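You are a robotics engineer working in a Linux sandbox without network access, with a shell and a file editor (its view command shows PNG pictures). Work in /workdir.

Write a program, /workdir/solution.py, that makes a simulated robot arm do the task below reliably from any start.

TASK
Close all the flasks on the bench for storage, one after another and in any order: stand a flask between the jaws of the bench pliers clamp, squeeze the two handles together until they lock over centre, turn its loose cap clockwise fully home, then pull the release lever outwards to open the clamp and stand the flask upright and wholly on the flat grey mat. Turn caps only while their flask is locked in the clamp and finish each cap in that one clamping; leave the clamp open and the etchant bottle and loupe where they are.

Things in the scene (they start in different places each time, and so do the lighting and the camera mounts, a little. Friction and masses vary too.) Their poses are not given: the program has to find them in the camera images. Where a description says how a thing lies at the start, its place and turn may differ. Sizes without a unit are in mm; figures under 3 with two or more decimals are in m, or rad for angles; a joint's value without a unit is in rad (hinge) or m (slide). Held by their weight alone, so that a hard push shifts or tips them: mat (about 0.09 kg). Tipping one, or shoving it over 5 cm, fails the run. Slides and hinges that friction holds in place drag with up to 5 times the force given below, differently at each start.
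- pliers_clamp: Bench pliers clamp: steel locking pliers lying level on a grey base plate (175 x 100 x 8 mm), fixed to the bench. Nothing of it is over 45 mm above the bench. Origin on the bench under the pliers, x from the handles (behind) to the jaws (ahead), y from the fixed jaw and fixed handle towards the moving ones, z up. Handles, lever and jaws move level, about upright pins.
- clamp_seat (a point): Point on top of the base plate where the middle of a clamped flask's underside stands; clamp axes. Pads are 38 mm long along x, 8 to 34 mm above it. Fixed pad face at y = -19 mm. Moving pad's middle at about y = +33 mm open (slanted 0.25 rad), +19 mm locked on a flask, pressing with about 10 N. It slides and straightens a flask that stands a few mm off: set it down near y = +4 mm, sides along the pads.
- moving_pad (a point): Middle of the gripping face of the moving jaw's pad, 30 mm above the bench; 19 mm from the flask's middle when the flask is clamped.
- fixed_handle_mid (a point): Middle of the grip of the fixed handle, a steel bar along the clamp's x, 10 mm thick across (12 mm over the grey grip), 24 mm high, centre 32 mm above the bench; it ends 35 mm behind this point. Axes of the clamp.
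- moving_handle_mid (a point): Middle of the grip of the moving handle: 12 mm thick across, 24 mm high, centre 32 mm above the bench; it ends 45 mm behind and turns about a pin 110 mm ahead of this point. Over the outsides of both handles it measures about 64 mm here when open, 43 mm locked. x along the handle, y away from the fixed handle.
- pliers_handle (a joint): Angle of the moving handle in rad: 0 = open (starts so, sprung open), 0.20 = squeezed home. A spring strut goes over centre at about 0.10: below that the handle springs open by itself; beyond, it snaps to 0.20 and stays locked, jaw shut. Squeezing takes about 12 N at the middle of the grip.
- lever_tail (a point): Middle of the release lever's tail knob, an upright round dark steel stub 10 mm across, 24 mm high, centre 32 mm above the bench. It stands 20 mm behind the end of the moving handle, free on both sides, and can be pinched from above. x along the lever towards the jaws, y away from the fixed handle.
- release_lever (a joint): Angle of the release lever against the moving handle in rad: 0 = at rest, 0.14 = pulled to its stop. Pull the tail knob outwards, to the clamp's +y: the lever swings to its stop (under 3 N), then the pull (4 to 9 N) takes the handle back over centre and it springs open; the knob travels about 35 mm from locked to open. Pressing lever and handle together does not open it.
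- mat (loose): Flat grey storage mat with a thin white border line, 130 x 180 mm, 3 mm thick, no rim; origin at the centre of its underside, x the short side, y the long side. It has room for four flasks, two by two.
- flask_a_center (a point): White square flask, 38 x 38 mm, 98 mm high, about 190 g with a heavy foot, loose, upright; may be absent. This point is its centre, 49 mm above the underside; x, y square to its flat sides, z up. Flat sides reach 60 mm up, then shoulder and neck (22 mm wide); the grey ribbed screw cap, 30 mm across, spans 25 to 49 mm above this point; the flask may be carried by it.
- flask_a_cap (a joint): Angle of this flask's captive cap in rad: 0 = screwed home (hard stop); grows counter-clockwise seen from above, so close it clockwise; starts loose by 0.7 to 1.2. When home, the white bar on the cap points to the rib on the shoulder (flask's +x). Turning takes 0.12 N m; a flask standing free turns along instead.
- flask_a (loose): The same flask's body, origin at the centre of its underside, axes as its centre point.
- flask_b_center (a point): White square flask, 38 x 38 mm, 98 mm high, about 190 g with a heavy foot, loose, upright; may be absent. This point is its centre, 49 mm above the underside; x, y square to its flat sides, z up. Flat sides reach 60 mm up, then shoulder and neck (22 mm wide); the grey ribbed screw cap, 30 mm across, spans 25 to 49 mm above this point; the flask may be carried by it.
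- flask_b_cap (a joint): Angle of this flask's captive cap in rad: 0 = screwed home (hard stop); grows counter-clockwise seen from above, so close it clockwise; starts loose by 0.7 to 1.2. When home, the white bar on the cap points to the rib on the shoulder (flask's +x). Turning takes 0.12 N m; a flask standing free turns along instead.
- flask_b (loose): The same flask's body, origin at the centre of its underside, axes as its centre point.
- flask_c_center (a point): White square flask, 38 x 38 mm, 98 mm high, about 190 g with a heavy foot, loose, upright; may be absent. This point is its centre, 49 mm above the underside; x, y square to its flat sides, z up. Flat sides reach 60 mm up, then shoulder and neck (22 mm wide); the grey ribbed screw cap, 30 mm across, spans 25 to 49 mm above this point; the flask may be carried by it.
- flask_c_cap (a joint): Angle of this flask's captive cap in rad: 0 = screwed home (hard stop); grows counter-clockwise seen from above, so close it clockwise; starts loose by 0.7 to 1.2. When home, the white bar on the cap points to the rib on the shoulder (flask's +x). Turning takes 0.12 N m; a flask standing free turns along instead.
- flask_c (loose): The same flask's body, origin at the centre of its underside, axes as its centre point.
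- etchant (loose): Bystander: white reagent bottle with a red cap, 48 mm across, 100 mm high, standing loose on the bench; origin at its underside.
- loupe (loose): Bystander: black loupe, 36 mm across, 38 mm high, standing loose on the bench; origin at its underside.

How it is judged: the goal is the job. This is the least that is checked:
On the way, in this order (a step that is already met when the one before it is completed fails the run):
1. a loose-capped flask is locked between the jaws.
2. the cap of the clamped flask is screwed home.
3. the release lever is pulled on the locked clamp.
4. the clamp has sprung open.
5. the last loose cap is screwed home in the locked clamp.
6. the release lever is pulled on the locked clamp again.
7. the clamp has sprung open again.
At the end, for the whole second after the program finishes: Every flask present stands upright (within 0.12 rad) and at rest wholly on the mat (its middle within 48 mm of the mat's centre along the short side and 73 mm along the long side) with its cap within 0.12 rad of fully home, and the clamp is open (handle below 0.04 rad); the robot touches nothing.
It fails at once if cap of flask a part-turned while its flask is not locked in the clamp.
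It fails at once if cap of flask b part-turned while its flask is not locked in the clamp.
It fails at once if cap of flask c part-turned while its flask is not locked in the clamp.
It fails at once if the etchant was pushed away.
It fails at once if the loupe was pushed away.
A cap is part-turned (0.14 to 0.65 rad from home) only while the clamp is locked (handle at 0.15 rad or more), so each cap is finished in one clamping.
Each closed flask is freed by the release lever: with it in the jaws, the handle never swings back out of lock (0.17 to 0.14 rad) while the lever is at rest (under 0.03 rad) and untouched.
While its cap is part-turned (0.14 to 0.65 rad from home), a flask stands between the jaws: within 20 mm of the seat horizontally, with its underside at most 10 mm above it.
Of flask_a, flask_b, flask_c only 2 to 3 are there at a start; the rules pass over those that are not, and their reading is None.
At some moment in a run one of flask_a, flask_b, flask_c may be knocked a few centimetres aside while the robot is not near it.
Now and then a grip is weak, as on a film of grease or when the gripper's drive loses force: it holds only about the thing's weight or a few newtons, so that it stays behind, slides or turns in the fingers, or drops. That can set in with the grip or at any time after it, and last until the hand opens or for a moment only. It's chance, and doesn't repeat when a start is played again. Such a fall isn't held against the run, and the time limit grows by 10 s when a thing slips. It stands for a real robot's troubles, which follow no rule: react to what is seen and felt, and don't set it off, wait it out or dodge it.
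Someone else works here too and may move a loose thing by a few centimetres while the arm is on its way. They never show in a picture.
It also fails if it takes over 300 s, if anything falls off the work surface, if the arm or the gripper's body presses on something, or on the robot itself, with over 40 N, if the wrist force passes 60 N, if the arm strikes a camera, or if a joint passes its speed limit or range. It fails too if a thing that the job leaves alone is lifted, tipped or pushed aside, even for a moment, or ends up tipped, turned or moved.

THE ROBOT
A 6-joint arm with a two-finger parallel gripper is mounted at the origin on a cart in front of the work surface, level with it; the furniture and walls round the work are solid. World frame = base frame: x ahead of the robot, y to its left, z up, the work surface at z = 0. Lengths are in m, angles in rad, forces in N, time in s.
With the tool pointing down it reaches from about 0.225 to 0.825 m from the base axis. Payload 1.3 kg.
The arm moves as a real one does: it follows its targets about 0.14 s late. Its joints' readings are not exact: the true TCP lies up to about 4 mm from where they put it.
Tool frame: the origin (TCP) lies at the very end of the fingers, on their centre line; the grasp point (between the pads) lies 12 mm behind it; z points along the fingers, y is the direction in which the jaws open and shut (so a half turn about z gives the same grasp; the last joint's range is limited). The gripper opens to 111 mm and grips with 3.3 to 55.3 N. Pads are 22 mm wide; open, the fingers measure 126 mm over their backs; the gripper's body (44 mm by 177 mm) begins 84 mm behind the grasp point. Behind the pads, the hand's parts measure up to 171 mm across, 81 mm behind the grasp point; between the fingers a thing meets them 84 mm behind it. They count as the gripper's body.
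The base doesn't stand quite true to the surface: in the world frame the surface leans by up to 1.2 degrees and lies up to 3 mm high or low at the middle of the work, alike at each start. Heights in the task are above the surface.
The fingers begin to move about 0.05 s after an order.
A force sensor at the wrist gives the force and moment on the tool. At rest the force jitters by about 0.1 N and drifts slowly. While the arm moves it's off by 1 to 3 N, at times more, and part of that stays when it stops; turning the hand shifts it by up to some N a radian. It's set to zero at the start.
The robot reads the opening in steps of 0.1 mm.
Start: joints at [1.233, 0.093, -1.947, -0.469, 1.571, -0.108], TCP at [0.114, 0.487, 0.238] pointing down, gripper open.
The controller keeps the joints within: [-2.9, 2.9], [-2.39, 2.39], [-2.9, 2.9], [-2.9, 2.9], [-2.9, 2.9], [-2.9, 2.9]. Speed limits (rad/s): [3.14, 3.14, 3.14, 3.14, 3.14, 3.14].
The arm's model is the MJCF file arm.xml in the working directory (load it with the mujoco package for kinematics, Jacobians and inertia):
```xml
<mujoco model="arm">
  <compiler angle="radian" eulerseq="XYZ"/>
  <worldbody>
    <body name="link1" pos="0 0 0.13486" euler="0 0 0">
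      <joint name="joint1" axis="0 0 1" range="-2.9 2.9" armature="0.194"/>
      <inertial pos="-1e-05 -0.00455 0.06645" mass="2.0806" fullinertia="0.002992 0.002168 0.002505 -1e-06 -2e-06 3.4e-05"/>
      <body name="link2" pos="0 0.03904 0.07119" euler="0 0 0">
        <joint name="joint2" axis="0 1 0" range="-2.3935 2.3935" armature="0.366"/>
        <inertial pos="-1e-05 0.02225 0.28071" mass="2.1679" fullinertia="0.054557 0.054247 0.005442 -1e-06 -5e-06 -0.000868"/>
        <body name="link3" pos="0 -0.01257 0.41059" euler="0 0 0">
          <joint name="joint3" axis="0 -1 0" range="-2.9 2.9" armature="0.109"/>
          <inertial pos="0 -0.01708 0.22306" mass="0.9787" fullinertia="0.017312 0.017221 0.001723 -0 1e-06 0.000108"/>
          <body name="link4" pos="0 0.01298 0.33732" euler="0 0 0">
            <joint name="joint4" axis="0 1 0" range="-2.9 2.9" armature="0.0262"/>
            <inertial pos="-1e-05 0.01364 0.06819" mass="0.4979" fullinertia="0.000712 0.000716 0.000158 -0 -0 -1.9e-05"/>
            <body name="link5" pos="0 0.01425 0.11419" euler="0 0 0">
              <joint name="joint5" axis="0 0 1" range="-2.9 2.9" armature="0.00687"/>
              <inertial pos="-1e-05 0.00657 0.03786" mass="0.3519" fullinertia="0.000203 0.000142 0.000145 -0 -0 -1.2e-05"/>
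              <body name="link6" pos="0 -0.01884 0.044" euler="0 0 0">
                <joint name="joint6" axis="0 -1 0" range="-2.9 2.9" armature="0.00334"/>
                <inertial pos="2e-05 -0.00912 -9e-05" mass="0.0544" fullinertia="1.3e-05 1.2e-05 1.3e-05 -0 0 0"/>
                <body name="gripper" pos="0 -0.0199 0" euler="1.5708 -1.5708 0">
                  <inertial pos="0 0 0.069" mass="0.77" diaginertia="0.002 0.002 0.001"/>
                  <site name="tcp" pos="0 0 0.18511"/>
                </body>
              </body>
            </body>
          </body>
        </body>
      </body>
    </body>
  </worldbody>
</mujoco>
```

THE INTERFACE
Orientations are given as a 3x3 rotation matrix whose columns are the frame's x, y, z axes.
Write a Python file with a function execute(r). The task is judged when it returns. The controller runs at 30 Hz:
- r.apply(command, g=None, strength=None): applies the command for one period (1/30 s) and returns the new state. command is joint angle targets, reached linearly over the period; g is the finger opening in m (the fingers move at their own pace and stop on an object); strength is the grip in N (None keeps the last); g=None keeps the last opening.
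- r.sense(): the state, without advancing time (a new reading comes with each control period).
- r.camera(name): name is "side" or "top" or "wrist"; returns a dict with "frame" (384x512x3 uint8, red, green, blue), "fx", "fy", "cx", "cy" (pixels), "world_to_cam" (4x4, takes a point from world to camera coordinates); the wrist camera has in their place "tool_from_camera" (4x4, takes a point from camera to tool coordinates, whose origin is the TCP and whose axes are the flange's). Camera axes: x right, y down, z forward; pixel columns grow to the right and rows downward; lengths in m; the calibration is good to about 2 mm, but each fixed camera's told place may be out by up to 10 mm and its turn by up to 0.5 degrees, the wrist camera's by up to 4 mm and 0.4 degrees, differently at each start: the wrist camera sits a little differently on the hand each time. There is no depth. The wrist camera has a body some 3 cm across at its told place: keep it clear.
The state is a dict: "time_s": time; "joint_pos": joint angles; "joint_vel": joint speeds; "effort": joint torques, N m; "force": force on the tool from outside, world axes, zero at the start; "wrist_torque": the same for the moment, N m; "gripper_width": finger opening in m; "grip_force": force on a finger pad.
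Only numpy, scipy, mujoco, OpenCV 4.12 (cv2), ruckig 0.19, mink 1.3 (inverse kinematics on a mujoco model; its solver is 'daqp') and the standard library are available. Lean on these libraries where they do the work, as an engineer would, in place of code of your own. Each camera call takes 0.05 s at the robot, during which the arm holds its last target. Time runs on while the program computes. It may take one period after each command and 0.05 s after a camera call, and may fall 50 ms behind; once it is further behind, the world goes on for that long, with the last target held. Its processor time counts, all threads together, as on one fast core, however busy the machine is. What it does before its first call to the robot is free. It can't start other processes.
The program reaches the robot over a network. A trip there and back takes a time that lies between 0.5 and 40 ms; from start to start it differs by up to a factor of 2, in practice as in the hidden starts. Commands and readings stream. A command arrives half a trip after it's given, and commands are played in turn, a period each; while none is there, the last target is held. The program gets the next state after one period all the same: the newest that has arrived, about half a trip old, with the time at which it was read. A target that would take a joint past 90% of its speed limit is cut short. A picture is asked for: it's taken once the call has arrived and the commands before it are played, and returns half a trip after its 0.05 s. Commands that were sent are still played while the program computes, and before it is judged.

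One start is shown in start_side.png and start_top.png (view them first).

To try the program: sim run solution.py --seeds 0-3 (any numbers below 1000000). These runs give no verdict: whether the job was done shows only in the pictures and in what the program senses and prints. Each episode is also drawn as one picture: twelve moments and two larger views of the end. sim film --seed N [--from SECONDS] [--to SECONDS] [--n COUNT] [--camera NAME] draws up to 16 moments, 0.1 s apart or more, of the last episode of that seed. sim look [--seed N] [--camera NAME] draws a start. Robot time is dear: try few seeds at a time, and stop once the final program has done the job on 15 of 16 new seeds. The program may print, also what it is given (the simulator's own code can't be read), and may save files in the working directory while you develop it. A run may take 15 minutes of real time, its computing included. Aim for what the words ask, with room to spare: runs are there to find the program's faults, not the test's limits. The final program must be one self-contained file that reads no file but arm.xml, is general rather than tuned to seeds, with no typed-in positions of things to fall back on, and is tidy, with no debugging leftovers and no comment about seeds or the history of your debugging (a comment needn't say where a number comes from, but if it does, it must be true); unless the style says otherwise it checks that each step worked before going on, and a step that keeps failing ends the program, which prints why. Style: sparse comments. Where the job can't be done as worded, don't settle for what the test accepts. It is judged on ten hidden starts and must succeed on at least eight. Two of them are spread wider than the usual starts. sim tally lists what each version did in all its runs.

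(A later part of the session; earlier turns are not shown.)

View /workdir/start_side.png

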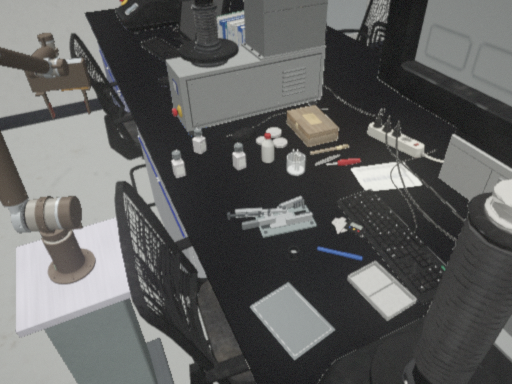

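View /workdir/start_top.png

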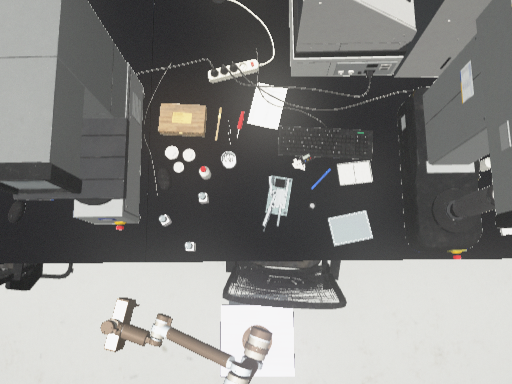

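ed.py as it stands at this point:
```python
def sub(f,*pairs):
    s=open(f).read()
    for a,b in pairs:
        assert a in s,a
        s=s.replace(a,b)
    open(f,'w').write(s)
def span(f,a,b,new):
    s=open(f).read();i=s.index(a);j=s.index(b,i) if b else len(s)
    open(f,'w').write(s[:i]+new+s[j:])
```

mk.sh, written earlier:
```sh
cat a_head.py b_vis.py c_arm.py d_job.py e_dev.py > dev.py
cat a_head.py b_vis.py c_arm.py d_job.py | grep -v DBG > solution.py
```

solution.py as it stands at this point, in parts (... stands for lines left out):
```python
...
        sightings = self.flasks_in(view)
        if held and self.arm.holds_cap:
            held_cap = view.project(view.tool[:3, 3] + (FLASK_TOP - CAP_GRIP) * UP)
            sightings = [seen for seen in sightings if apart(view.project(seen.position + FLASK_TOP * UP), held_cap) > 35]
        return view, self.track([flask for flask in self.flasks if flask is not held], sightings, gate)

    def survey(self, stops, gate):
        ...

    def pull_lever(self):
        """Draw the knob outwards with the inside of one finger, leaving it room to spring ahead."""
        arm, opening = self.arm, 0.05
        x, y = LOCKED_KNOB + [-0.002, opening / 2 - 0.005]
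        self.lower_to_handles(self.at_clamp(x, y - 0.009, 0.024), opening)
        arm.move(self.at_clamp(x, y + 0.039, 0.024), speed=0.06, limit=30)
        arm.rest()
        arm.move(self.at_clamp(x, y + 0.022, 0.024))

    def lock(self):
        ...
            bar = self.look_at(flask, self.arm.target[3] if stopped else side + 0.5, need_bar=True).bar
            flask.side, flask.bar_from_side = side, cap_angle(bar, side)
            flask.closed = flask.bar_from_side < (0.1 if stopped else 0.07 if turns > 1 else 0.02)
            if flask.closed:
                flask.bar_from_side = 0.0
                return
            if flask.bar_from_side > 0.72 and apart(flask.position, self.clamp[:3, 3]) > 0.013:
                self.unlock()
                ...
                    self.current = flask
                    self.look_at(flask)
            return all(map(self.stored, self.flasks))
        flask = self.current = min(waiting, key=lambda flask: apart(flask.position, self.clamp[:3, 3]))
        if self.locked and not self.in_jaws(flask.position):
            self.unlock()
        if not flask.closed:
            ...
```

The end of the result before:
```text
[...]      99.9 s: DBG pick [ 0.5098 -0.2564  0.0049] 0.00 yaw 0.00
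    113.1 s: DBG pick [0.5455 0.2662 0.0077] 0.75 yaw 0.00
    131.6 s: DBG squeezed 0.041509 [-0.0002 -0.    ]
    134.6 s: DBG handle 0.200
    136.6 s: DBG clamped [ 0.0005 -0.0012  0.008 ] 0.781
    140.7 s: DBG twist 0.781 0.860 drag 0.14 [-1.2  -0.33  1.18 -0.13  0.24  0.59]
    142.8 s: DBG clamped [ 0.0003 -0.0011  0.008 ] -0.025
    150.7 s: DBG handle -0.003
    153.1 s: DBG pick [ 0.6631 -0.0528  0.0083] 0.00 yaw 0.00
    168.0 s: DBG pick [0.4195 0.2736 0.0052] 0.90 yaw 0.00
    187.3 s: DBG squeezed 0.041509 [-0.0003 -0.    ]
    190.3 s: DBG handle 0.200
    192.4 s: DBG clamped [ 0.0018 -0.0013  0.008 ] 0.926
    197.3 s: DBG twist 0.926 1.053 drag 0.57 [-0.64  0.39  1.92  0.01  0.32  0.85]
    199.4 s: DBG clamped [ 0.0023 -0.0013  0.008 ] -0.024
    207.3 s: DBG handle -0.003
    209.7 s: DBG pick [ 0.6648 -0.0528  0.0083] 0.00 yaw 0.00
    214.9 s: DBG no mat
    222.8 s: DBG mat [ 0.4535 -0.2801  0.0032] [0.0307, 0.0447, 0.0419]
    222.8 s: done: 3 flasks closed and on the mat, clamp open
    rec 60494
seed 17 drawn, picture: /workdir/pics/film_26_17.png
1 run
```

```bash
cd /workdir; python - <<'E'
from ed import *
sub('d_job.py',("arm, opening = self.arm, 0.05","arm, opening = self.arm, 0.03"),("y + 0.022, 0.024","y + 0.026, 0.024"),
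('''        flask = self.current = min(waiting, key=lambda flask: apart(flask.position, self.clamp[:3, 3]))
''','''        working_side = self.clamp[:3, 3], self.at_clamp(LOCKED_KNOB[0], 0.08, 0)
        flask = self.current = min(waiting, key=lambda flask: clearance([flask.position], *working_side))
'''),
('''            if flask.closed:
                flask.bar''','''            if flask.closed:
                self.say(f"cap home: bar at {flask.bar_from_side:.2f} rad, stop {'felt' if stopped else 'not felt'}")
                flask.bar'''),
('''            sightings = [seen for seen in sightings if apart(view.project(seen.position + FLASK_TOP * UP), held_cap) > 35]''',
'''            sightings = [seen for seen in sightings
                         if apart(view.project(seen.position + FLASK_TOP * UP), held_cap) > 35]'''))
E
sh mk.sh; cat solution.py | sed -n '1,420p'; awk 'length>120{print FNR}' solution.py
```

```bash
cd /workdir; sed -n '421,$p' solution.py
```

```text
"""Close every flask in the pliers clamp and stand it on the mat."""
from dataclasses import dataclass

import cv2
import mujoco
import numpy as np
from scipy.ndimage import map_coordinates
from scipy.optimize import least_squares, linear_sum_assignment
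from scipy.spatial.transform import Rotation

cv2.setNumThreads(1)

DT = 1 / 30
QUARTER = np.pi / 2
UP = np.array([0.0, 0.0, 1.0])
REACH = 0.80
AISLE = 0.47  # the hand stays within this |y|, clear of the machines on the bench
TRAVEL = 0.14  # fingertip height that clears flasks and the etchant
CARRY_LOW, CARRY_HIGH = 0.060, 0.118  # a carried flask's underside: over the clamp, over other bottles

# Where the hand stops so that the wrist camera covers the reachable bench.
SWEEP = ((0.37, -0.28), (0.6, -0.28), (0.63, 0), (0.6, 0.28), (0.37, 0.28), (0.37, 0), (0.5, 0.14))
SECOND_SWEEP = ((0.48, -0.14), (0.64, 0.14), (0.5, 0.34), (0.36, 0.16))

FLASK_HALF, FLASK_SIDE, FLASK_TOP = 0.019, 0.060, 0.098
CAP_RADIUS, BAR_RISE = 0.01435, 0.0018
CAP_GRIP = 0.078  # fingertip height above the underside of a flask held by its cap
CAP_OPENING = 0.056
MAT_HALF, MAT_TOP = np.array([0.065, 0.090]), 0.003

# Clamp frame: clamp axes, origin on the bench under the seat.
PLATE_TOP = 0.008
HANDLE_TOP = 0.044
HANDLE_PIN = np.array([-0.055, 0.020, 0.0])
HANDLE_GRIP_X, FIXED_HANDLE_FACE = -0.168, -0.021
LOCKED_KNOB = np.array([-0.232, 0.007])


class Trouble(Exception):
    """A step did not work."""


def wrap(angle, period=2 * np.pi):
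    return (angle + period / 2) % period - period / 2


def heading(angle):
    return np.stack([np.cos(angle), np.sin(angle), 0 * angle], -1)


def pose(position, rotvec=(0, 0, 0)):
    T = np.eye(4)
    T[:3, :3] = cv2.Rodrigues(np.array(rotvec, float))[0]
    T[:3, 3] = position
    return T


def transform(T, points):
    return np.asarray(points) @ T[:3, :3].T + T[:3, 3]


def local(T, points):
    return (np.asarray(points) - T[:3, 3]) @ T[:3, :3]


def yaw_of(T):
    return np.arctan2(T[1, 0], T[0, 0])


def apart(a, b):
    return np.linalg.norm((np.asarray(a)[..., :2] - np.asarray(b)[..., :2]), axis=-1)


# ---------------------------------------------------------------- vision

class View:
    """A picture and the pose it was taken from."""

    def __init__(self, shot, tool=None, opening=None, mount_error=None):
        self.rgb = shot["frame"].astype(np.float32)
        self.grey = self.rgb.mean(2)
        self.focal = np.array([shot["fx"], shot["fy"]])
        self.centre = np.array([shot["cx"], shot["cy"]])
        self.clear = np.ones(self.grey.shape, np.float32)
        self.tool = tool
        if tool is None:
            self.camera = np.linalg.inv(shot["world_to_cam"])
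        else:
            self.told = tool @ shot["tool_from_camera"]
            self.camera = self.told @ mount_error
            self.hide_hand(opening)

    def hide_hand(self, opening):
        sections = ((0.011, 0.009, 0.002), (0.014, 0.014, -0.09))
        for side in (-1, 1):
            self.hide(transform(self.tool, [(x, side * (opening / 2 + y), z) for half, back, z in sections
                                            for x in (-half, half) for y in (-0.001, back)]))
        body_edge = self.project(transform(self.tool, [0.018, 0.018, -0.096]))[1]
        self.clear[int(body_edge):] = 0

    def hide(self, points):
        cv2.fillConvexPoly(self.clear, cv2.convexHull(self.project(points).round().astype(np.int32)), 0)

    def project(self, points, camera=None):
        p = local(self.camera if camera is None else camera, points)
        return p[..., :2] / p[..., 2:] * self.focal + self.centre

    def sample(self, image, points):
        pixels = self.project(points).astype(np.float32)
        values = cv2.remap(image, pixels.reshape(len(pixels), -1, 2), None, cv2.INTER_LINEAR)
        return values.reshape(pixels.shape[:-1] + image.shape[2:])

    def sees(self, points):
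        return self.sample(self.clear, points) > 0.99

    def edges(self, points, inward, reach, image=None):
        """Nearby edge pixels that are brighter on the inward side: pixels, normals, found."""
        pixels = self.project(points)
        along = self.project(points + 1e-3 * np.cross(UP, inward)) - pixels
        normals = along[:, ::-1] * [-1, 1] / np.linalg.norm(along, axis=1, keepdims=True)
        steps = np.arange(-reach - 1, reach + 1.01, 0.125)
        rays = pixels[:, None] + normals[:, None] * steps[:, None]
        profile = map_coordinates(self.grey if image is None else image, [rays[..., 1], rays[..., 0]], order=1)
        profile = cv2.GaussianBlur(profile, (21, 1), 4, borderType=cv2.BORDER_REPLICATE)
        rise = profile[:, 16:] - profile[:, :-16]
        best = rise.argmax(1)
        found = (rise.max(1) > 14) & (best > 0) & (best < rise.shape[1] - 1) & self.sees(points)
        return pixels + normals * steps[best + 8, None], normals, found


def edge_errors(projected, edges):
    pixels, normals, found = edges
    return ((projected - pixels) * normals).sum(1)[found]


def robust_fit(errors, start, spread):
    """Minimise pixel errors, discounting outliers, with each unknown expected within its spread of zero."""
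    def residuals(v):
        e = errors(v)
        return np.append(e / (1 + (e / 0.7) ** 2) ** 0.25, v / spread)

    return least_squares(residuals, start, method="lm", x_scale="jac", ftol=1e-4).x


def outline(segments, z, count=12):
    """Points along segments (x0, y0, x1, y1 in mm) and the normals to their right."""
    points, normals = [], []
    for x0, y0, x1, y1 in np.array(segments) / 1000:
        points.append(np.linspace([x0, y0, z], [x1, y1, z], count))
        normals.append(np.tile(heading(np.arctan2(y1 - y0, x1 - x0) - QUARTER), (count, 1)))
    return np.array([np.vstack(points), np.vstack(normals)])


def box_outline(x, y, corner, z, count=12):
    a, b = x - corner, y - corner
    return outline([(x, b, x, -b), (a, -y, -a, -y), (-x, -b, -x, b), (-a, y, a, y)], z, count)


CLAMP_EDGES = np.hstack([
    outline([(30, 25, 30, -48), (27, -50, -55, -50), (-60, -50, -142, -50), (-145, -48, -145, -28),
             (20, -10, 20, 18), (-15, -18, 15, -18), (-20, 18, -20, -10), (15, 26, -15, 26)], PLATE_TOP),
    outline([(-155, -21, -195, -21), (-195, -9, -155, -9)], HANDLE_TOP - 0.002, 6)])
MAT_EDGES = box_outline(*MAT_HALF * 1000, 4, MAT_TOP, 20)
SHOULDER_EDGES = box_outline(19, 19, 4, FLASK_SIDE)
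FOOT_EDGES = box_outline(18.5, 18.5, 4, 0.003)

LYING_EDGES = outline([(0, -16, 0, 16), (3, 19, 30, 19), (30, 19, 58, 19), (58, -19, 30, -19), (30, -19, 3, -19),
                       (75, 14.5, 94, 14.5), (94, -14.5, 75, -14.5), (96, 12, 96, -12)], 0, 20)

# Sketches from above: rectangles (x0, y0, x1, y1 in mm, brightness).
CLAMP_SKETCH = [(-145, -50, 30, 50, 1), (-20, -24, 20, 36, 0.1), (-200, -21, -145, -9, 0.8),
                (-180, 30, -145, 44, 1), (-210, 38, -180, 51, 1)]
MAT_SKETCH = [(-65, -90, 65, 90, 1)]


def plane_grid(plane, half, cell):
    ticks = np.arange(-round(half / cell), round(half / cell) + 1) * cell
    x, y = np.meshgrid(ticks, ticks)
    return transform(plane, np.stack([x, y, 0 * x], -1))


def match_sketch(view, sketch, plane, half, cell, yaws):
    """Pose, within the arm's reach on the plane, at which the picture looks most like the sketch."""
    boxes = np.array(sketch, float)
    low, high = boxes[:, :2].min(0) - 18, boxes[:, 2:4].max(0) + 18
    middle = np.append(low + high, 0) / 2000
    radius = np.linalg.norm(high - low) / 2000
    grid = plane_grid(plane @ pose(middle), half + radius, cell)
    seen = view.sees(grid)
    image = view.sample(view.grey, grid)
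    dark, bright = np.percentile(image[seen], [15, 98])
    image = ((np.clip((image - dark) / (bright - dark) * 4 - 1.4, -1, 1)) * seen).astype(np.float32)
    best = (-np.inf, None)
    for yaw in yaws:
        xy = plane_grid(pose(middle, -yaw * UP), radius, cell)[..., :2] * 1000
        x, y = xy[..., 0], xy[..., 1]
        template = np.zeros(x.shape, np.float32)
        for x0, y0, x1, y1, value in [(*low, *high, 0), *sketch]:
            template[(x > x0) & (x < x1) & (y > y0) & (y < y1)] = 2 * value - 1
        score = cv2.matchTemplate(image, template, cv2.TM_CCORR) / np.abs(template).sum()
        rim = len(template) // 2
        places = grid[rim:-rim, rim:-rim]
        score[np.hypot(places[..., 0], places[..., 1]) > REACH + 0.05] = -1
        index = np.unravel_index(score.argmax(), score.shape)
        if score[index] > best[0]:
            T = plane @ pose([0, 0, 0], yaw * UP)
            T[:3, 3] = places[index]
            best = (score[index], T @ pose(-middle))
    return best[1]


def bright_spots(view, plane):
    """Points covered by small bright things on the dark bench."""
    grid = plane_grid(plane, 0.7, 0.005)
    image = view.sample(view.grey, grid).astype(np.uint8)
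    mask = cv2.threshold(image, 0, 1, cv2.THRESH_OTSU)[1]
    _, labels, stats, _ = cv2.connectedComponentsWithStats(cv2.morphologyEx(mask, cv2.MORPH_OPEN, np.ones((3, 3))))
    return grid[(labels > 0) & (stats[labels, cv2.CC_STAT_AREA] * 0.005 ** 2 < 0.08)]


def fit_clamp(views, guess):
    """Clamp pose and wrist camera mount error, from views with the hand turned different ways."""
    points, inward = CLAMP_EDGES
    spread = np.array([0.05, 0.05, 0.01, 0.003, 0.003, 0.5, 0.004, 0.004, 0.002, 0.004, 0.004, 0.004])

    def unpack(v):
        return guess @ pose(v[:3], v[3:6]), pose(v[6:9], v[9:])

    def errors(v):
        T, mount = unpack(v)
        return np.concatenate([edge_errors(view.project(transform(T, points), view.told @ mount), edges)
                               for view, edges in zip(views, seen)])

    v = np.zeros(12)
    for reach in (9, 6, 3, 2):
        T, mount = unpack(v)
        for view in views:
            view.camera = view.told @ mount
        seen = [view.edges(transform(T, points), inward @ T[:3, :3].T, reach) for view in views]
        v = robust_fit(errors, v, spread)
    return *unpack(v), np.sum(np.abs(errors(v)) < 1) / (len(views) * len(points))


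def fit_mat(view, guess):
    """Mat pose near the guess, or None."""
    points, inward = MAT_EDGES
    start = match_sketch(view, MAT_SKETCH, guess, 0.09, 0.003, np.arange(-0.6, 0.61, 0.05))

    def unpack(v):
        return start @ pose(v[:3], v[3] * UP)

    def errors(v):
        return edge_errors(view.project(transform(unpack(v), points)), edges)

    v = np.zeros(4)
    for reach in (8, 4, 2):
        T = unpack(v)
        edges = view.edges(transform(T, points), inward @ T[:3, :3].T, reach)
        v = robust_fit(errors, v, [0.05, 0.05, 0.004, 0.5])
    return unpack(v) if np.sum(np.abs(errors(v)) < 1) > 0.45 * len(points) else None


def handle_angle(view, clamp):
    """Angle of the moving handle, from where its bright top lies."""
    x = np.linspace(-0.152, -0.105, 16)
    strips = np.array([[(a, y - 0.004, HANDLE_TOP) for a in x] for y in (-0.004, 0, 0.004, 0.011)])
    angles = np.arange(-0.04, 0.245, 0.005)
    scores = [view.sample(view.grey, transform(clamp @ pose(HANDLE_PIN, (angle - 0.2) * UP), strips)).mean(1)
              @ [1, 1, 1, -1.5] for angle in angles]
    return angles[np.array(scores) > max(scores) - 0.08 * np.ptp(scores)].mean()


@dataclass(eq=False)
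class Sighting:
    position: np.ndarray  # middle of the flask's underside
    bar: float | None  # heading of the bar on the cap, unless glare hides it
    side: float | None  # heading of a flat side, if the body's outline was seen


def read_cap(view, top):
    """Whether an evenly shaded grey disc lies at this pose, and the heading of its bar if that shows."""
    angles = np.radians(np.arange(0, 360, 3))
    points = heading(angles)[:, None] * np.linspace(0.0055, 0.0115, 7)[:, None]
    rgb = view.sample(view.rgb, transform(top, points + BAR_RISE * UP))
    colour, red = np.median(rgb, (0, 1)), rgb[..., 0]
    if colour.min() < 90 or np.ptp(colour) > 0.3 * colour.max():
        return False, None
    ring = np.median(red, 1)
    ridge = ring - np.maximum(np.roll(ring, 10), np.roll(ring, -10))
    peak = sum(np.roll(ridge, shift) for shift in range(-3, 4)).argmax()
    offset = wrap(angles - angles[peak])
    away = np.abs(offset) > 0.65
    x, y = points[..., 0] * 100, points[..., 1] * 100
    terms = np.stack([1 + 0 * x, x, y, x * x, x * y, y * y], -1)
    detail = red - terms @ np.linalg.lstsq(terms[away].reshape(-1, 6), red[away].ravel(), rcond=None)[0]
    roughness = np.percentile(np.abs(detail[away]), 85)
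    ring = np.median(detail, 1)
    if roughness > 5:
        return False, None
    if min(np.sort(detail[peak])[1], ridge[peak]) < 5 + 3 * roughness:
        return True, None
    weight = np.clip(ring - 0.3 * ring[peak], 0, None) * ~away
    return True, angles[peak] + weight @ offset / weight.sum()


def edge_directions(view, grid):
    """Direction of the edge at each grid point as a doubled angle, whichever side is brighter."""
    image = cv2.GaussianBlur(view.sample(view.grey, grid), (0, 0), 0.9)
    slope = cv2.Sobel(image, cv2.CV_32F, 1, 0) + 1j * cv2.Sobel(image, cv2.CV_32F, 0, 1)
    return slope ** 2 / (np.abs(slope) ** 2 + 20 ** 2)


def agreement(directions, pattern):
    pattern = pattern / np.abs(pattern).sum()
    return cv2.filter2D(directions.real, -1, pattern.real) + cv2.filter2D(directions.imag, -1, pattern.imag)


def find_caps(view, plane, half):
    """Poses of the cap tops that lie in the plane, within `half` of its origin."""
    grid = plane_grid(plane, half, 0.001)
    x, y = np.meshgrid(np.arange(-18, 19), np.arange(-18, 19))
    ring = np.exp(-0.5 * ((np.hypot(x, y) - CAP_RADIUS * 1000) / 0.7) ** 2)
    roundness = agreement(edge_directions(view, grid), ring * np.exp(2j * np.arctan2(y, x)))
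    peaks = (roundness > 0.25) & (roundness == cv2.dilate(roundness, np.ones((3, 3))))
    caps = []
    for score, place in sorted(zip(roundness[peaks], grid[peaks]), key=lambda peak: -peak[0])[:80]:
        if all(apart(place, cap[:3, 3]) > 0.025 for cap in caps):
            plain, bar = read_cap(view, pose(place))
            if plain and (bar is not None or score > 0.5):
                caps.append(pose(place))
    return caps


def flask_silhouette(view, frame):
    """Points and inward normals, in the flask's frame, of the body's level edges seen against the background."""
    eye = local(frame, view.camera[:3, 3])
    facing = ((SHOULDER_EDGES[0] - eye) * SHOULDER_EDGES[1]).sum(1) > 0
    points, inward = np.where(facing[:, None], FOOT_EDGES, SHOULDER_EDGES)
    free = np.ones(len(points), bool)
    for z in (0.074, 0.086, FLASK_TOP):
        crossing = points + (eye - points) * ((z - points[:, 2]) / (eye[2] - points[:, 2]))[:, None]
        free &= apart(crossing, [0, 0]) > 0.0175
    return points[free], inward[free]


def fit_cap(view, top):
    """Centre of a cap's top, its height taken from its size, and the share of its rim that was seen."""
    spokes = heading(np.linspace(0, 2 * np.pi, 60, endpoint=False))
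    rim = transform(top, CAP_RADIUS * spokes)
    colour = np.median(view.sample(view.rgb, transform(top, 0.009 * spokes)), 0)
    likeness = -np.minimum(np.abs(view.rgb - colour).sum(2), 400)
    shift = np.zeros(3)
    for reach in (2.5, 1.5):
        edges = view.edges(rim + shift, -spokes @ top[:3, :3].T, reach, likeness)
        shift = robust_fit(lambda v: edge_errors(view.project(rim + v), edges), shift, [0.02, 0.02, 0.004])
    return top[:3, 3] + shift, np.sum(np.abs(edge_errors(view.project(rim + shift), edges)) < 0.5) / len(rim)


def fit_body(view, top):
    """Heading of a side of the flask under this cap, or None if its outline does not show."""
    def unpack(v):
        return top @ pose([v[0], v[1], -FLASK_TOP], v[2] * UP)

    def contrast(yaw):
        T = unpack([0, 0, yaw])
        points, inward = flask_silhouette(view, T)
        inner, outer = (view.sample(view.grey, transform(T, points + d * inward)) for d in (0.0015, -0.0015))
        return np.mean(np.clip(inner - outer, -100, 100) * view.sees(transform(T, points)))

    def errors(v):
        return edge_errors(view.project(transform(unpack(v), points + v[3] * inward)), edges)

    v = np.array([0, 0, max(np.arange(0, QUARTER, 0.04), key=contrast), 0])
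    for reach in (3, 2):
        T = unpack(v)
        points, inward = flask_silhouette(view, T)
        edges = view.edges(transform(T, points), inward @ T[:3, :3].T, reach)
        v = robust_fit(errors, v, [0.003, 0.003, 100, 0.001])
    return yaw_of(unpack(v)) if np.sum(np.abs(errors(v)) < 0.8) > 0.6 * len(points) else None


def find_flasks(view, place, half, ground):
    """Upright flasks near the place; ground(point) gives an underside's expected height and its weight."""
    eye, sightings = view.camera[:3, 3], []
    for found in find_caps(view, pose(place + FLASK_TOP * UP), half):
        centre, rim_seen = fit_cap(view, found)
        plain, bar = read_cap(view, pose(centre))
        height, weight = ground(centre)
        error = height + FLASK_TOP - centre[2]
        if abs(error) < 0.06 * (eye[2] - centre[2]):
            centre = centre + (eye - centre) * weight * error / (eye[2] - centre[2])
        elif bar is None:
            continue
        if plain and rim_seen > (0.45 if bar is None else 0.26):
            sightings.append(Sighting(centre - FLASK_TOP * UP, bar, fit_body(view, pose(centre))))
    return sightings


def find_lying(view, place, half):
    """Middle and foot-to-cap heading of a flask lying near the place, or None."""
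    cell, rim = 0.0015, 38
    grid = plane_grid(pose(place + 0.036 * UP), half + rim * cell, cell)
    directions = edge_directions(view, grid) * view.sees(grid)
    best, found = 0.63, None
    for yaw in np.arange(-np.pi, np.pi, 0.06):
        points, inward = transform(pose([0, 0, 0], yaw * UP), LYING_EDGES - [[[FLASK_TOP / 2, 0, 0]], [[0, 0, 0]]])
        columns, rows, _ = (points.T / cell).round().astype(int) + rim
        pattern = np.zeros((2 * rim + 1,) * 2, complex)
        pattern[rows, columns] = (inward[:, 0] + 1j * inward[:, 1]) ** 2
        score = agreement(directions, pattern)[rim:-rim, rim:-rim]
        if score.max() > best:
            middle = grid[rim:-rim, rim:-rim][np.unravel_index(score.argmax(), score.shape)]
            best, found = score.max(), (np.append(middle[:2], place[2]), yaw)
    return found


# ---------------------------------------------------------------- arm

# Points on the gripper's body and the wrist camera, in the tool frame.
HAND = np.array([(x, y, z) for x in (-0.022, 0.022) for y in np.linspace(-0.09, 0.09, 7) for z in (-0.093, -0.13, -0.18)]
420
934
```

```text
                + [(0.085, 0.018, -0.15)])


def tool_rotation(state):
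    """Tool axes for a state: x, y, z, heading of the tool's x, lean about the world's x and y."""
    c, s = np.cos(state[3]), np.sin(state[3])
    return pose(UP, [*state[4:], 0])[:3, :3] @ [[c, s, 0], [s, -c, 0], [0, 0, -1]]


def hand_points(state):
    return HAND @ tool_rotation(state).T + state[:3]


def leaning_grasp(point, yaw, towards, angle):
    """State with the grasp point at `point` and the fingers leaning by `angle` towards a heading."""
    state = np.array([*point, yaw, *angle * np.cross(-UP, heading(towards))[:2]])
    state[:3] += 0.012 * tool_rotation(state)[:, 2]
    return state


def raised(state, z):
    return np.array([*state[:2], z, *state[3:]])


def ease(u):
    u = np.clip(u, 0, 1)
    return u ** 3 * (10 - 15 * u + 6 * u * u)


class Arm:
    def __init__(self, robot):
        self.model = mujoco.MjModel.from_xml_path("arm.xml")
        self.data = mujoco.MjData(self.model)
        self.robot = robot
        self.sensed = robot.sense()
        self.joints = np.array(self.sensed["joint_pos"])
        tool = self.tool
        lean = np.cross(-UP, tool[:3, 2])[:2]
        self.target = np.array([*tool[:3, 3], yaw_of(tool), *lean])
        self.mount_error = np.eye(4)
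        self.last_hold = None

    def forward(self, joints):
        self.data.qpos[:] = joints
        mujoco.mj_kinematics(self.model, self.data)
        T = pose(self.data.site_xpos[0])
        T[:3, :3] = self.data.site_xmat[0].reshape(3, 3)
        return T

    def inverse(self, state, near):
        joints, rotation, jacobian = near.copy(), tool_rotation(state), np.zeros((6, 6))
        for _ in range(30):
            T = self.forward(joints)
            error = np.append(state[:3] - T[:3, 3], Rotation.from_matrix(rotation @ T[:3, :3].T).as_rotvec())
            if np.abs(error).max() < 1e-5 and np.all(np.abs(joints) < self.model.jnt_range[:, 1] - 0.02):
                return joints
            mujoco.mj_comPos(self.model, self.data)
            mujoco.mj_jacSite(self.model, self.data, jacobian[:3], jacobian[3:], 0)
            joints += np.linalg.solve(jacobian.T @ jacobian + 1e-5 * np.eye(6), jacobian.T @ error)
        raise Trouble(f"{state[:3].round(3)} is out of reach")

    def can_follow(self, states):
        """Whether the arm gets through the states with its elbow bent and its wrist above the bottles."""
        joints = self.joints
        try:
            for start, end in zip([self.target, *states], states):
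                for state in np.linspace(start, end, 9)[1:]:
                    joints = self.inverse(state, joints)
                    if abs(joints[2]) < 0.35 or self.data.body("link4").xpos[2] < 0.15:
                        return False
        except Trouble:
            return False
        return True

    @property
    def tool(self):
        return self.forward(self.sensed["joint_pos"])

    @property
    def opening(self):
        return self.sensed["gripper_width"]

    @property
    def holds_cap(self):
        return 0.024 < self.opening < 0.036

    @property
    def wrench(self):
        return np.append(self.sensed["force"], self.sensed["wrist_torque"])

    def step(self, state=None, opening=None, strength=None):
        if state is not None:
            self.joints = self.inverse(state, self.joints)
            self.target = np.array(state)
        self.sensed = self.robot.apply(self.joints, g=opening, strength=strength)
        if self.holds_cap:
            self.last_hold = self.tool[:3, 3]

    def rest(self, seconds=0.3):
        """Hold still; returns the wrench at rest."""
        readings = []
        for _ in range(round(seconds / DT)):
            self.step()
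            readings.append(self.wrench)
        return np.mean(readings[-3:], 0)

    def settle(self):
        track = []
        for _ in range(45):
            self.step()
            tool = self.tool
            track.append(np.append(tool[:3, 3], 0.1 * tool[:3, 0]))
            if len(track) > 6 and np.ptp(track[-5:], axis=0).max() < 3e-4:
                break

    def move(self, position, yaw=None, lean=(0, 0), speed=0.4, limit=18):
        """Straight move; backs off if the hand meets something."""
        start = self.target
        change = np.array([*position, start[3] if yaw is None else yaw, *lean]) - start
        distance, turn = np.linalg.norm(change[:3]), np.linalg.norm(change[3:] * [1, 1.6, 1.6])
        if distance < 1e-4 and turn < 1e-3:
            return
        duration = max(1.875 * distance / speed, 1.875 * turn / 1.5, 3.2 * distance ** 0.5, turn ** 0.5, 0.3)
        count = int(np.ceil(duration / DT))
        free = self.wrench
        for i in range(1, count + 1):
            self.step(start + change * ease(i / count))
            if np.linalg.norm((self.wrench - free)[:3]) > limit:
                for back in range(3, 18, 3):
                    self.step(start + change * ease((i - back) / count))
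                self.rest()
                raise Trouble("the hand met something on its way")

    def go(self, state, **options):
        self.move(state[:3], state[3], state[4:], **options)

    def lift(self, z, **options):
        self.move([*self.target[:2], z], lean=self.target[4:], **options)

    def rise(self, z):
        self.lift(max(z, self.target[2]))

    def give_way(self, free):
        """Level step that relieves a sideways force on the hand."""
        force = (self.wrench - free)[:2]
        excess = force * max(0, 1 - 1.0 / (np.linalg.norm(force) + 1e-9))
        return np.append(np.clip(2e-5 * excess, -4e-4, 4e-4), np.zeros(4))

    def grip(self, opening, strength=None, yielding=False):
        free, widths = self.wrench, []
        for _ in range(90):
            self.step(self.target + self.give_way(free) * yielding, opening, strength)
            widths.append(self.opening)
            if len(widths) > 8 and np.ptp(widths[-5:]) < 3e-4:
                break

    def touch_down(self, z):
        """Lower what is held until it stands, which is expected with the fingertips at z."""
        self.lift(z + 0.007, speed=0.1, limit=9)
        free = self.rest(0.2)
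        while self.target[2] > z - 0.012:
            self.step(self.target + self.give_way(free) - [0, 0, 0.011 * DT, 0, 0, 0])
            if (self.wrench - free)[2] > 3.0:
                self.lift(self.tool[2, 3] + 0.001)
                break
        self.rest(0.2)

    def look(self):
        self.settle()
        return View(self.robot.camera("wrist"), self.tool, self.opening, self.mount_error)


# ---------------------------------------------------------------- task

def clearance(points, start, end=None):
    """Least level distance from the points to a place or a straight path."""
    if len(points) == 0:
        return np.inf
    offsets = np.asarray(points)[:, :2] - start[:2]
    along = np.zeros(2) if end is None else (end - start)[:2]
    share = np.clip(offsets @ along / (along @ along + 1e-12), 0, 1)
    return apart(offsets, share[:, None] * along).min()


def cap_angle(bar, side):
    """A cap is less than a quarter turn loose, so any side of the flask serves as its zero."""
    return (bar - side + 0.17) % QUARTER - 0.17


@dataclass(eq=False)
class Flask:
    position: np.ndarray
    side: float = 0.0
    bar_from_side: float | None = None
    closed: bool = False
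    handled: bool = False


class Job:
    def __init__(self, robot):
        self.arm = Arm(robot)
        self.flasks = []
        self.locked = False
        self.homes = []
        self.current = None
        self.spot = None
        top = View(robot.camera("top"))
        bench = pose([0.5, 0, 0])
        self.clamp = match_sketch(top, CLAMP_SKETCH, bench, 0.6, 0.005, np.arange(-np.pi, np.pi, 0.09))
        self.mat = match_sketch(top, MAT_SKETCH, bench, 0.6, 0.005, np.arange(-QUARTER, QUARTER, 0.09))
        self.clutter = bright_spots(top, bench @ pose(0.04 * UP))

    def say(self, text):
        print(f"{self.arm.sensed['time_s']:5.1f} s: {text}")

    def at_clamp(self, x, y, z):
        return transform(self.clamp, [x, y, z])

    def on_bench(self, place, z=0.0):
        return np.array([place[0], place[1], self.clamp[2, 3] + z])

    def in_jaws(self, place):
        return apart(place, self.clamp[:3, 3]) < 0.025

    def inside_mat(self, place):
        return np.min(MAT_HALF - np.abs(local(self.mat, place)[..., :2]), -1)

    def over_clamp(self, place):
        return np.all(np.abs(local(self.clamp, place)[..., :2] - [-0.105, 0.005]) < [0.155, 0.075], -1)

    def on_dark_bench(self, place):
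        return not self.over_clamp(place) and self.inside_mat(place) < -0.03

    def ground(self, place):
        if self.in_jaws(place):
            return self.clamp[2, 3] + PLATE_TOP, 1.0
        if self.inside_mat(place) > 0:
            return self.mat[2, 3] + MAT_TOP, 1.0
        return self.clamp[2, 3] + 0.002, 0.3

    def stored(self, flask):
        turn = flask.side - yaw_of(self.mat)
        half = FLASK_HALF * (abs(np.cos(turn)) + abs(np.sin(turn)))
        return flask.closed and self.inside_mat(flask.position) > half + 0.005

    def others(self, flask):
        return [other.position for other in self.flasks if other is not flask]

    # Looking

    def locate_clamp(self):
        arm, views, rough = self.arm, [], self.clamp
        for turn, x, z in ((1.5, -0.06, 0.27), (1.5, -0.06, 0.135), (0, -0.1, 0.135),
                           (-1.5, -0.07, 0.135), (-1.5, -0.07, 0.27)):
            arm.move(self.at_clamp(x, -0.02 * turn, z), wrap(yaw_of(rough), QUARTER) + turn)
            views.append(arm.look())
        guess = match_sketch(views[2], CLAMP_SKETCH, rough @ pose(PLATE_TOP * UP), 0.05, 0.002,
                             np.arange(-0.2, 0.21, 0.025))
        self.clamp, arm.mount_error, matched = fit_clamp(views, guess @ pose(-PLATE_TOP * UP))
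        if matched < 0.55:
            raise Trouble("the clamp was not recognised")
        top_camera_error = self.clamp[:3, 3] - rough[:3, 3]
        self.mat[:3, 3] += top_camera_error
        self.clutter += top_camera_error

    def flasks_in(self, view):
        eye = view.camera[:3, 3]
        return find_flasks(view, self.on_bench(eye, MAT_TOP), 0.9 * (eye[2] - FLASK_TOP), self.ground)

    def update(self, flask, sighting, trust_outline):
        flask.position = sighting.position
        if trust_outline and sighting.side is not None:
            flask.side = sighting.side
            if sighting.bar is not None:
                flask.bar_from_side = cap_angle(sighting.bar, sighting.side)
        elif sighting.bar is not None and flask.bar_from_side is not None:
            flask.side = sighting.bar - flask.bar_from_side

    def track(self, flasks, sightings, gate):
        """Update the flasks from the sightings nearest to them; returns {flask: sighting}."""
        cost = np.array([[min(apart(flask.position, sighting.position), gate) for sighting in sightings]
                         for flask in flasks]).reshape(len(flasks), len(sightings))
        pairs = {flasks[i]: sightings[j] for i, j in zip(*linear_sum_assignment(cost)) if cost[i, j] < gate}
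        for flask, sighting in pairs.items():
            self.update(flask, sighting, not flask.handled or self.on_dark_bench(sighting.position))
        return pairs

    def observe(self, held=None, gate=0.09):
        view = self.arm.look()
        sightings = self.flasks_in(view)
        if held and self.arm.holds_cap:
            held_cap = view.project(view.tool[:3, 3] + (FLASK_TOP - CAP_GRIP) * UP)
            sightings = [seen for seen in sightings
                         if apart(view.project(seen.position + FLASK_TOP * UP), held_cap) > 35]
        return view, self.track([flask for flask in self.flasks if flask is not held], sightings, gate)

    def survey(self, stops, gate):
        """Sweep the bench with the wrist camera and list new flasks; returns the known ones that were not seen."""
        arm, sightings = self.arm, []
        arm.step(opening=0.11)
        for x, y in stops:
            arm.move([x, y, 0.27], 0, speed=0.5)
            view = arm.look()
            sightings += [(apart(seen.position, view.camera[:3, 3]), seen) for seen in self.flasks_in(view)]
        distinct = []
        for _, seen in sorted(sightings, key=lambda entry: (entry[1].side is None, entry[1].bar is None, entry[0])):
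            credible = seen.side is not None or seen.bar is not None
            if (credible and apart(seen.position, [0, 0]) < REACH + 0.05
                    and clearance([other.position for other in distinct], seen.position) > 0.03):
                distinct.append(seen)
        pairs = self.track(self.flasks, distinct, gate)
        lost = [flask for flask in self.flasks if flask not in pairs]
        for seen in distinct:
            if seen not in pairs.values():
                self.flasks.append(Flask(seen.position))
                self.update(self.flasks[-1], seen, True)
        return lost

    def drop_known_clutter(self):
        known = self.over_clamp(self.clutter) | (self.inside_mat(self.clutter) > -0.025)
        for flask in self.flasks:
            known |= apart(self.clutter, flask.position) < 0.048
        self.clutter = self.clutter[~known]

    def look_at(self, flask, yaw=None, need_bar=False):
        """Sight the flask from close above; if glare spoils that, from other sides."""
        arm = self.arm
        for x, y, z in ((0, 0, 0), (-0.11, 0, 0.03), (-0.05, 0.1, 0.03), (-0.05, -0.08, 0.03)):
            for _ in range(3):
                place = flask.position
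                turn = self.free_yaw(flask) if yaw is None else yaw
                station = transform(pose(self.on_bench(place, TRAVEL), turn * UP), [x, y, z])
                if x and (abs(station[1]) > max(abs(place[1]), AISLE - 0.09) or apart(station, [0, 0]) > REACH):
                    break
                arm.move(station, turn)
                sighting = self.observe()[1].get(flask)
                if sighting is None or (need_bar and sighting.bar is None):
                    break
                if apart(flask.position, place) < 0.015:
                    return sighting
        raise Trouble("a flask cannot be seen where it was")

    def look_at_handle(self):
        arm = self.arm
        arm.rise(TRAVEL)
        arm.step(opening=0.11)
        arm.move(self.at_clamp(-0.2, 0.02, TRAVEL), yaw_of(self.clamp))
        angle = handle_angle(arm.look(), self.clamp)
        self.locked = angle > 0.1
        return angle

    def look_at_mat(self):
        """Refresh the mat's pose; returns the flasks in sight."""
        arm = self.arm
        arm.rise(TRAVEL)
        arm.step(opening=0.11)
        for height in (0.17, 0.24):
            arm.move(self.mat[:3, 3] + [-0.04, 0, height], 0)
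            view, seen = self.observe()
            if self.refit_mat(view):
                return seen
        raise Trouble("the mat was not recognised")
< truncated lines 363-383 >
...m = self.arm
        arm.rise(TRAVEL - 0.005)
        arm.step(opening=0.08)
        self.look_at(flask)
        self.grip_cap(flask)
        flask.handled = True

    def grip_cap(self, flask):
        arm = self.arm
        arm.step(opening=CAP_OPENING)
        if apart(flask.position, arm.target) > 0.004:
            arm.move([*flask.position[:2], arm.target[2]])
        arm.move(flask.position + CAP_GRIP * UP, speed=0.1, limit=8)
        arm.settle()
        arm.grip(0, 55, yielding=True)
        if not arm.holds_cap:
            raise Trouble("the fingers missed the cap")

    def in_hand(self, flask, view, offset):
        """Update the held flask from the picture; returns the offset from its underside to the fingertips."""
        if not self.arm.holds_cap:
            flask.position = self.on_bench(self.arm.last_hold)
            raise Trouble("the flask slipped out of the hand")
        flask.position = expected = view.tool[:3, 3] - offset
        for slid in (0, 0.012):
            found = find_flasks(view, expected - slid * UP, 0.03, lambda _: (expected[2], 1.0))
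            if found:
                self.update(flask, found[0], False)
                break
        return view.tool[:3, 3] - flask.position

    def seat(self, flask, view):
        return self.at_clamp(0, 0.004, PLATE_TOP), yaw_of(self.clamp)

    def mat_spot(self, flask, view):
        """A place well inside the mat, apart from the flasks on it; the far end is filled first."""
        def room(spot):
            return clearance(self.others(flask), transform(self.mat, spot))

        def merit(spot):
            place = transform(self.mat, spot)
            near_edge = np.clip(np.abs(spot[:2]) - (MAT_HALF - 0.042), 0, None).sum()
            too_far = max(apart(place, [0, 0]) - REACH + 0.02, 0)
            return min(room(spot), 0.068) - 0.3 * near_edge - 2 * too_far + 0.03 * apart(place, self.clamp[:3, 3])

        if apart(flask.position, self.mat[:3, 3]) < 0.16:
            self.refit_mat(view)
        best = max(([x, y, MAT_TOP] for x in np.linspace(-0.033, 0.033, 13) for y in np.linspace(-0.058, 0.058, 23)),
                   key=merit)
        if self.spot is None or merit(self.spot) < merit(best) - 0.006:
            self.spot = best
        return transform(self.mat, self.spot), yaw_of(self.mat)

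    def carry(self, flask, destination):
        """Bring the held flask to the destination, looking again at each stop, and stand it there."""
        arm = self.arm
        arm.lift(self.clamp[2, 3] + CARRY_LOW + CAP_GRIP, speed=0.1)
        offset = CAP_GRIP * UP
        for _ in range(7):
            view, _ = self.observe(held=flask)
            offset = self.in_hand(flask, view, offset)
            place, side = destination(flask, view)
            here, distance = flask.position, apart(flask.position, place)
            turn = wrap(side - flask.side, QUARTER)
            if distance < 0.005 and abs(turn) < 0.1:
                break
            far = distance > 0.17
            stop = place + (here - place) * 0.11 / distance if far else place
            crowded = (clearance(self.others(flask), here, stop) < (0.075 if far else 0.06)
                       or clearance(self.clutter, here, stop) < 0.042)
            height = self.clamp[2, 3] + (CARRY_HIGH if crowded else CARRY_LOW) + offset[2]
            if height > arm.target[2] + 0.003:
                arm.lift(height)
            yaw = arm.target[3] + turn
            arm.move([*(stop + offset)[:2], arm.target[2]], wrap(yaw, QUARTER) if abs(yaw) > 1 else yaw, speed=0.3)
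            flask.side = side
        else:
            raise Trouble("the flask would not line up with its place")
        arm.move([*(place + offset)[:2], arm.target[2]], arm.target[3] + turn)
        arm.touch_down(place[2] + offset[2])
        flask.position, flask.side = place, side
        self.let_go()

    def let_go(self):
        self.arm.grip(max(CAP_OPENING, self.arm.opening))
        self.arm.lift(max(self.arm.target[2], self.clamp[2, 3] + TRAVEL), speed=0.12)

    def transfer(self, flask, destination):
        arm = self.arm
        self.pick(flask)
        origin, side = arm.target, flask.side
        try:
            self.carry(flask, destination)
        except Trouble:
            if arm.holds_cap:
                if apart(arm.target, origin) > 0.005:
                    arm.rise(CARRY_HIGH + CAP_GRIP)
                    arm.move([*origin[:2], arm.target[2]], origin[3])
                arm.touch_down(origin[2])
                flask.position, flask.side = origin[:3] - CAP_GRIP * UP, side
            raise

    # Standing a fallen flask up

    def look_down(self, place):
        self.arm.step(opening=0.11)
        self.arm.move(self.on_bench(place, 0.17) - [0.05, 0, 0], 0)
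        view, seen = self.observe(gate=0.16)
        for xs, ys in (((-0.145, 0.03), (-0.05, 0.05)), ((-0.235, -0.145), (-0.022, 0.05))):
            view.hide([self.at_clamp(x, y, z) for x in xs for y in ys for z in (0, 0.03)])
        return view, seen

    def hand_room(self, flask, state):
        """Gap between the leaning hand and the things that stand about, up to what is ample."""
        points = hand_points(state)
        gaps = [min(clearance(self.clutter, point), clearance(self.others(flask), point) - 0.027)
                for point in points[points[:, 2] < 0.115]]
        return min([0.03, AISLE + 0.03 - np.abs(points[:, 1]).max(), *gaps])

    def plan_stand_up(self, flask, middle, axis):
        """A leaning grasp across the body, and the state a quarter turn on in which the flask stands."""
        hold, plans = 0.04, []
        point = self.on_bench(middle + (hold - FLASK_TOP / 2) * heading(axis), 0.027)
        spots = [spot for home in self.homes for spot in np.linspace(middle, home, 6)
                 if (self.on_dark_bench(spot) or self.inside_mat(spot) > 0.035)
                 and clearance(self.others(flask), spot) > 0.07 and clearance(self.clutter, spot) > 0.05]
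        for lean in (0.75, 0.55, 0.4):
            grasp = leaning_grasp(point, wrap(axis, np.pi), axis, -lean)
            room = self.hand_room(flask, grasp)
            for spot in spots:
                for turn in (0, -0.8, 0.8, -1.6, 1.6, -2.2, 2.2):
                    stand = leaning_grasp(self.on_bench(spot, hold + 0.004), grasp[3] + turn, axis + turn, QUARTER - lean)
                    effort = 0.01 * apart(spot, middle) + 0.001 * abs(turn) - 0.01 * lean
                    plans.append((min(room, self.hand_room(flask, stand)), effort, grasp, stand))
        for room, _, grasp, stand in sorted(plans, key=lambda plan: plan[1] - plan[0]):
            if room > 0 and self.arm.can_follow([raised(grasp, 0.17), grasp, raised(stand, 0.17), stand]):
                return grasp, stand
        raise Trouble("there is no room to stand the fallen flask up")

    def stand_up(self, flask, near):
        arm = self.arm
        lying = find_lying(self.look_down(near)[0], near, 0.02)
        if lying is None:
            raise Trouble("the fallen flask cannot be made out")
        flask.position = lying[0]
        grasp, stand = self.plan_stand_up(flask, *lying)
        arm.step(opening=0.056)
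        arm.go(raised(grasp, 0.17))
        arm.go(grasp, speed=0.12, limit=8)
        arm.settle()
        arm.grip(0, 55, yielding=True)
        if abs(arm.opening - 2 * FLASK_HALF) > 0.005:
            raise Trouble("the fingers missed the fallen flask")
        arm.lift(0.17)
        arm.go(raised(stand, 0.17))
        if abs(arm.opening - 2 * FLASK_HALF) > 0.005:
            raise Trouble("the fallen flask slipped out of the hand")
        flask.position = self.on_bench(stand)
        arm.touch_down(stand[2])
        self.let_go()

    # Working the clamp

    def load(self, flask):
        for _ in range(3):
            self.transfer(flask, self.seat)
            self.look_at(flask, self.arm.target[3])
            x, y, _ = local(self.clamp, flask.position)
            if abs(x) < 0.009 and abs(y - 0.004) < 0.007 and abs(wrap(flask.side - yaw_of(self.clamp), QUARTER)) < 0.2:
                return
        raise Trouble("the flask does not stand square between the jaws")

    def lower_to_handles(self, place, opening):
        arm = self.arm
        arm.step(opening=opening)
        arm.move(self.on_bench(place, TRAVEL), yaw_of(self.clamp))
        arm.move(place, speed=0.16, limit=12)
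        arm.settle()

    def squeeze(self):
        """Close the hand over both handles while one finger stays by the fixed one."""
        arm, wide, gap = self.arm, 0.084, 0.007

        def middle(opening, gap):
            return self.at_clamp(HANDLE_GRIP_X, FIXED_HANDLE_FACE - gap + opening / 2, 0.023)

        self.lower_to_handles(middle(wide, gap), wide)
        free, relief = arm.wrench, np.zeros(6)
        for i in range(70):
            opening = max(wide - 0.0008 * i, 0.036)
            relief += arm.give_way(free)
            place = middle(max(opening, arm.opening - 0.004, 0.043), gap * (1 - ease(i / 20)))
            arm.step(np.append(place, arm.target[3:]) + relief, opening, 35)
        arm.grip(arm.opening + 0.022)

    def pull_lever(self):
        """Draw the knob outwards with the inside of one finger, leaving it room to spring ahead."""
        arm, opening = self.arm, 0.03
        x, y = LOCKED_KNOB + [-0.002, opening / 2 - 0.005]
        self.lower_to_handles(self.at_clamp(x, y - 0.009, 0.024), opening)
        arm.move(self.at_clamp(x, y + 0.039, 0.024), speed=0.06, limit=30)
        arm.rest()
        arm.move(self.at_clamp(x, y + 0.026, 0.024))

    def lock(self):
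        for _ in range(3):
            self.squeeze()
            if self.look_at_handle() > 0.16:
                return
            self.say("the clamp did not lock")
        raise Trouble("the clamp will not lock")

    def unlock(self):
        for _ in range(3):
            self.pull_lever()
            if self.look_at_handle() < 0.04:
                return
            self.say("the clamp did not open")
        raise Trouble("the clamp will not open")

    def twist(self, angle):
        """Turn the held cap clockwise until the torque rises at its stop, about `angle` away; True if it did."""
        arm = self.arm
        free, start, drag, stopped = arm.wrench, arm.target[3], [], False
        while not stopped and (turned := start - arm.target[3]) < angle + 0.25:
            arm.step(arm.target + arm.give_way(free) - [0, 0, 0, (0.6 if turned < angle - 0.1 else 0.2) * DT, 0, 0])
            torque = (arm.wrench - free)[5]
            if 0.2 < turned < angle - 0.05:
                drag.append(torque)
            stopped = torque > (max(np.median(drag) + 0.2, 0.45) if drag and turned > angle else 0.85)
        arm.rest(0.2)
        arm.move(arm.target[:3], arm.target[3] + 0.03)  # unwinds the wrist, not the cap
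        arm.rest(0.15)
        return stopped

    def close_cap(self, flask):
        side, stopped = yaw_of(self.clamp), False
        for turns in range(5):
            bar = self.look_at(flask, self.arm.target[3] if stopped else side + 0.5, need_bar=True).bar
            flask.side, flask.bar_from_side = side, cap_angle(bar, side)
            flask.closed = flask.bar_from_side < (0.1 if stopped else 0.07 if turns > 1 else 0.02)
            if flask.closed:
                self.say(f"cap home: bar at {flask.bar_from_side:.2f} rad, stop {'felt' if stopped else 'not felt'}")
                flask.bar_from_side = 0.0
                return
            if flask.bar_from_side > 0.72 and apart(flask.position, self.clamp[:3, 3]) > 0.013:
                self.unlock()
                raise Trouble("the jaws pushed the flask off its seat")
            self.arm.move(self.arm.target[:3], side + 0.5)
            self.grip_cap(flask)
            stopped = self.twist(flask.bar_from_side)
            self.let_go()
        raise Trouble("the cap will not go home")

    # The whole job

    def advance(self):
        """Deal with the next flask; True once all are seen closed on the mat."""
        waiting = [flask for flask in self.flasks if not self.stored(flask)]
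        if not waiting:
            seen = self.look_at_mat()
            for flask in self.flasks:
                if flask not in seen:
                    self.current = flask
                    self.look_at(flask)
            return all(map(self.stored, self.flasks))
        working_side = self.clamp[:3, 3], self.at_clamp(LOCKED_KNOB[0], 0.08, 0)
        flask = self.current = min(waiting, key=lambda flask: clearance([flask.position], *working_side))
        if self.locked and not self.in_jaws(flask.position):
            self.unlock()
        if not flask.closed:
            if not self.locked:
                self.load(flask)
                self.lock()
            self.close_cap(flask)
        if self.locked:
            self.unlock()
        self.spot = None
        self.transfer(flask, self.mat_spot)
        self.look_at(flask, self.arm.target[3])
        return False

    def recover(self):
        flask = self.current
        self.let_go()
        view, seen = self.look_down(flask.position)
        if flask not in seen:
            lying = find_lying(view, self.on_bench(flask.position), 0.13)
            if lying:
                self.say("standing a fallen flask up")
                self.stand_up(flask, lying[0])
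            try:
                self.look_at(flask)
            except Trouble:
                lost = self.survey(SWEEP, 1.0)
                self.flasks = [other for other in self.flasks if other.handled or other not in lost]
                if flask.handled and flask in lost:
                    raise Trouble("a flask cannot be found standing on the bench")
        if self.in_jaws(flask.position):
            self.look_at_handle()

    def run(self):
        self.locate_clamp()
        self.look_at_mat()
        self.survey(SWEEP, 0.07)
        if len(self.flasks) < 3:
            self.survey(SECOND_SWEEP, 0.07)
        if not self.flasks:
            raise Trouble("no flask was found")
        self.homes = self.others(None)
        self.drop_known_clutter()
        setbacks, upset = 0, False
        for _ in range(20):
            try:
                if upset:
                    self.recover()
                    upset = False
                if self.advance():
                    break
            except Trouble as trouble:
                setbacks, upset = setbacks + 1, True
                if setbacks > 4:
                    raise
                self.say(f"{trouble}; looking again")
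        else:
            raise Trouble("the flasks do not stay on the mat")
        if len(self.flasks) < 2:
            raise Trouble("fewer than two flasks were found")
        self.say(f"done: {len(self.flasks)} flasks closed and on the mat, clamp open")


def execute(r):
    job = Job(r)
    try:
        job.run()
    except Trouble as trouble:
        job.say(f"stopped: {trouble}")
```

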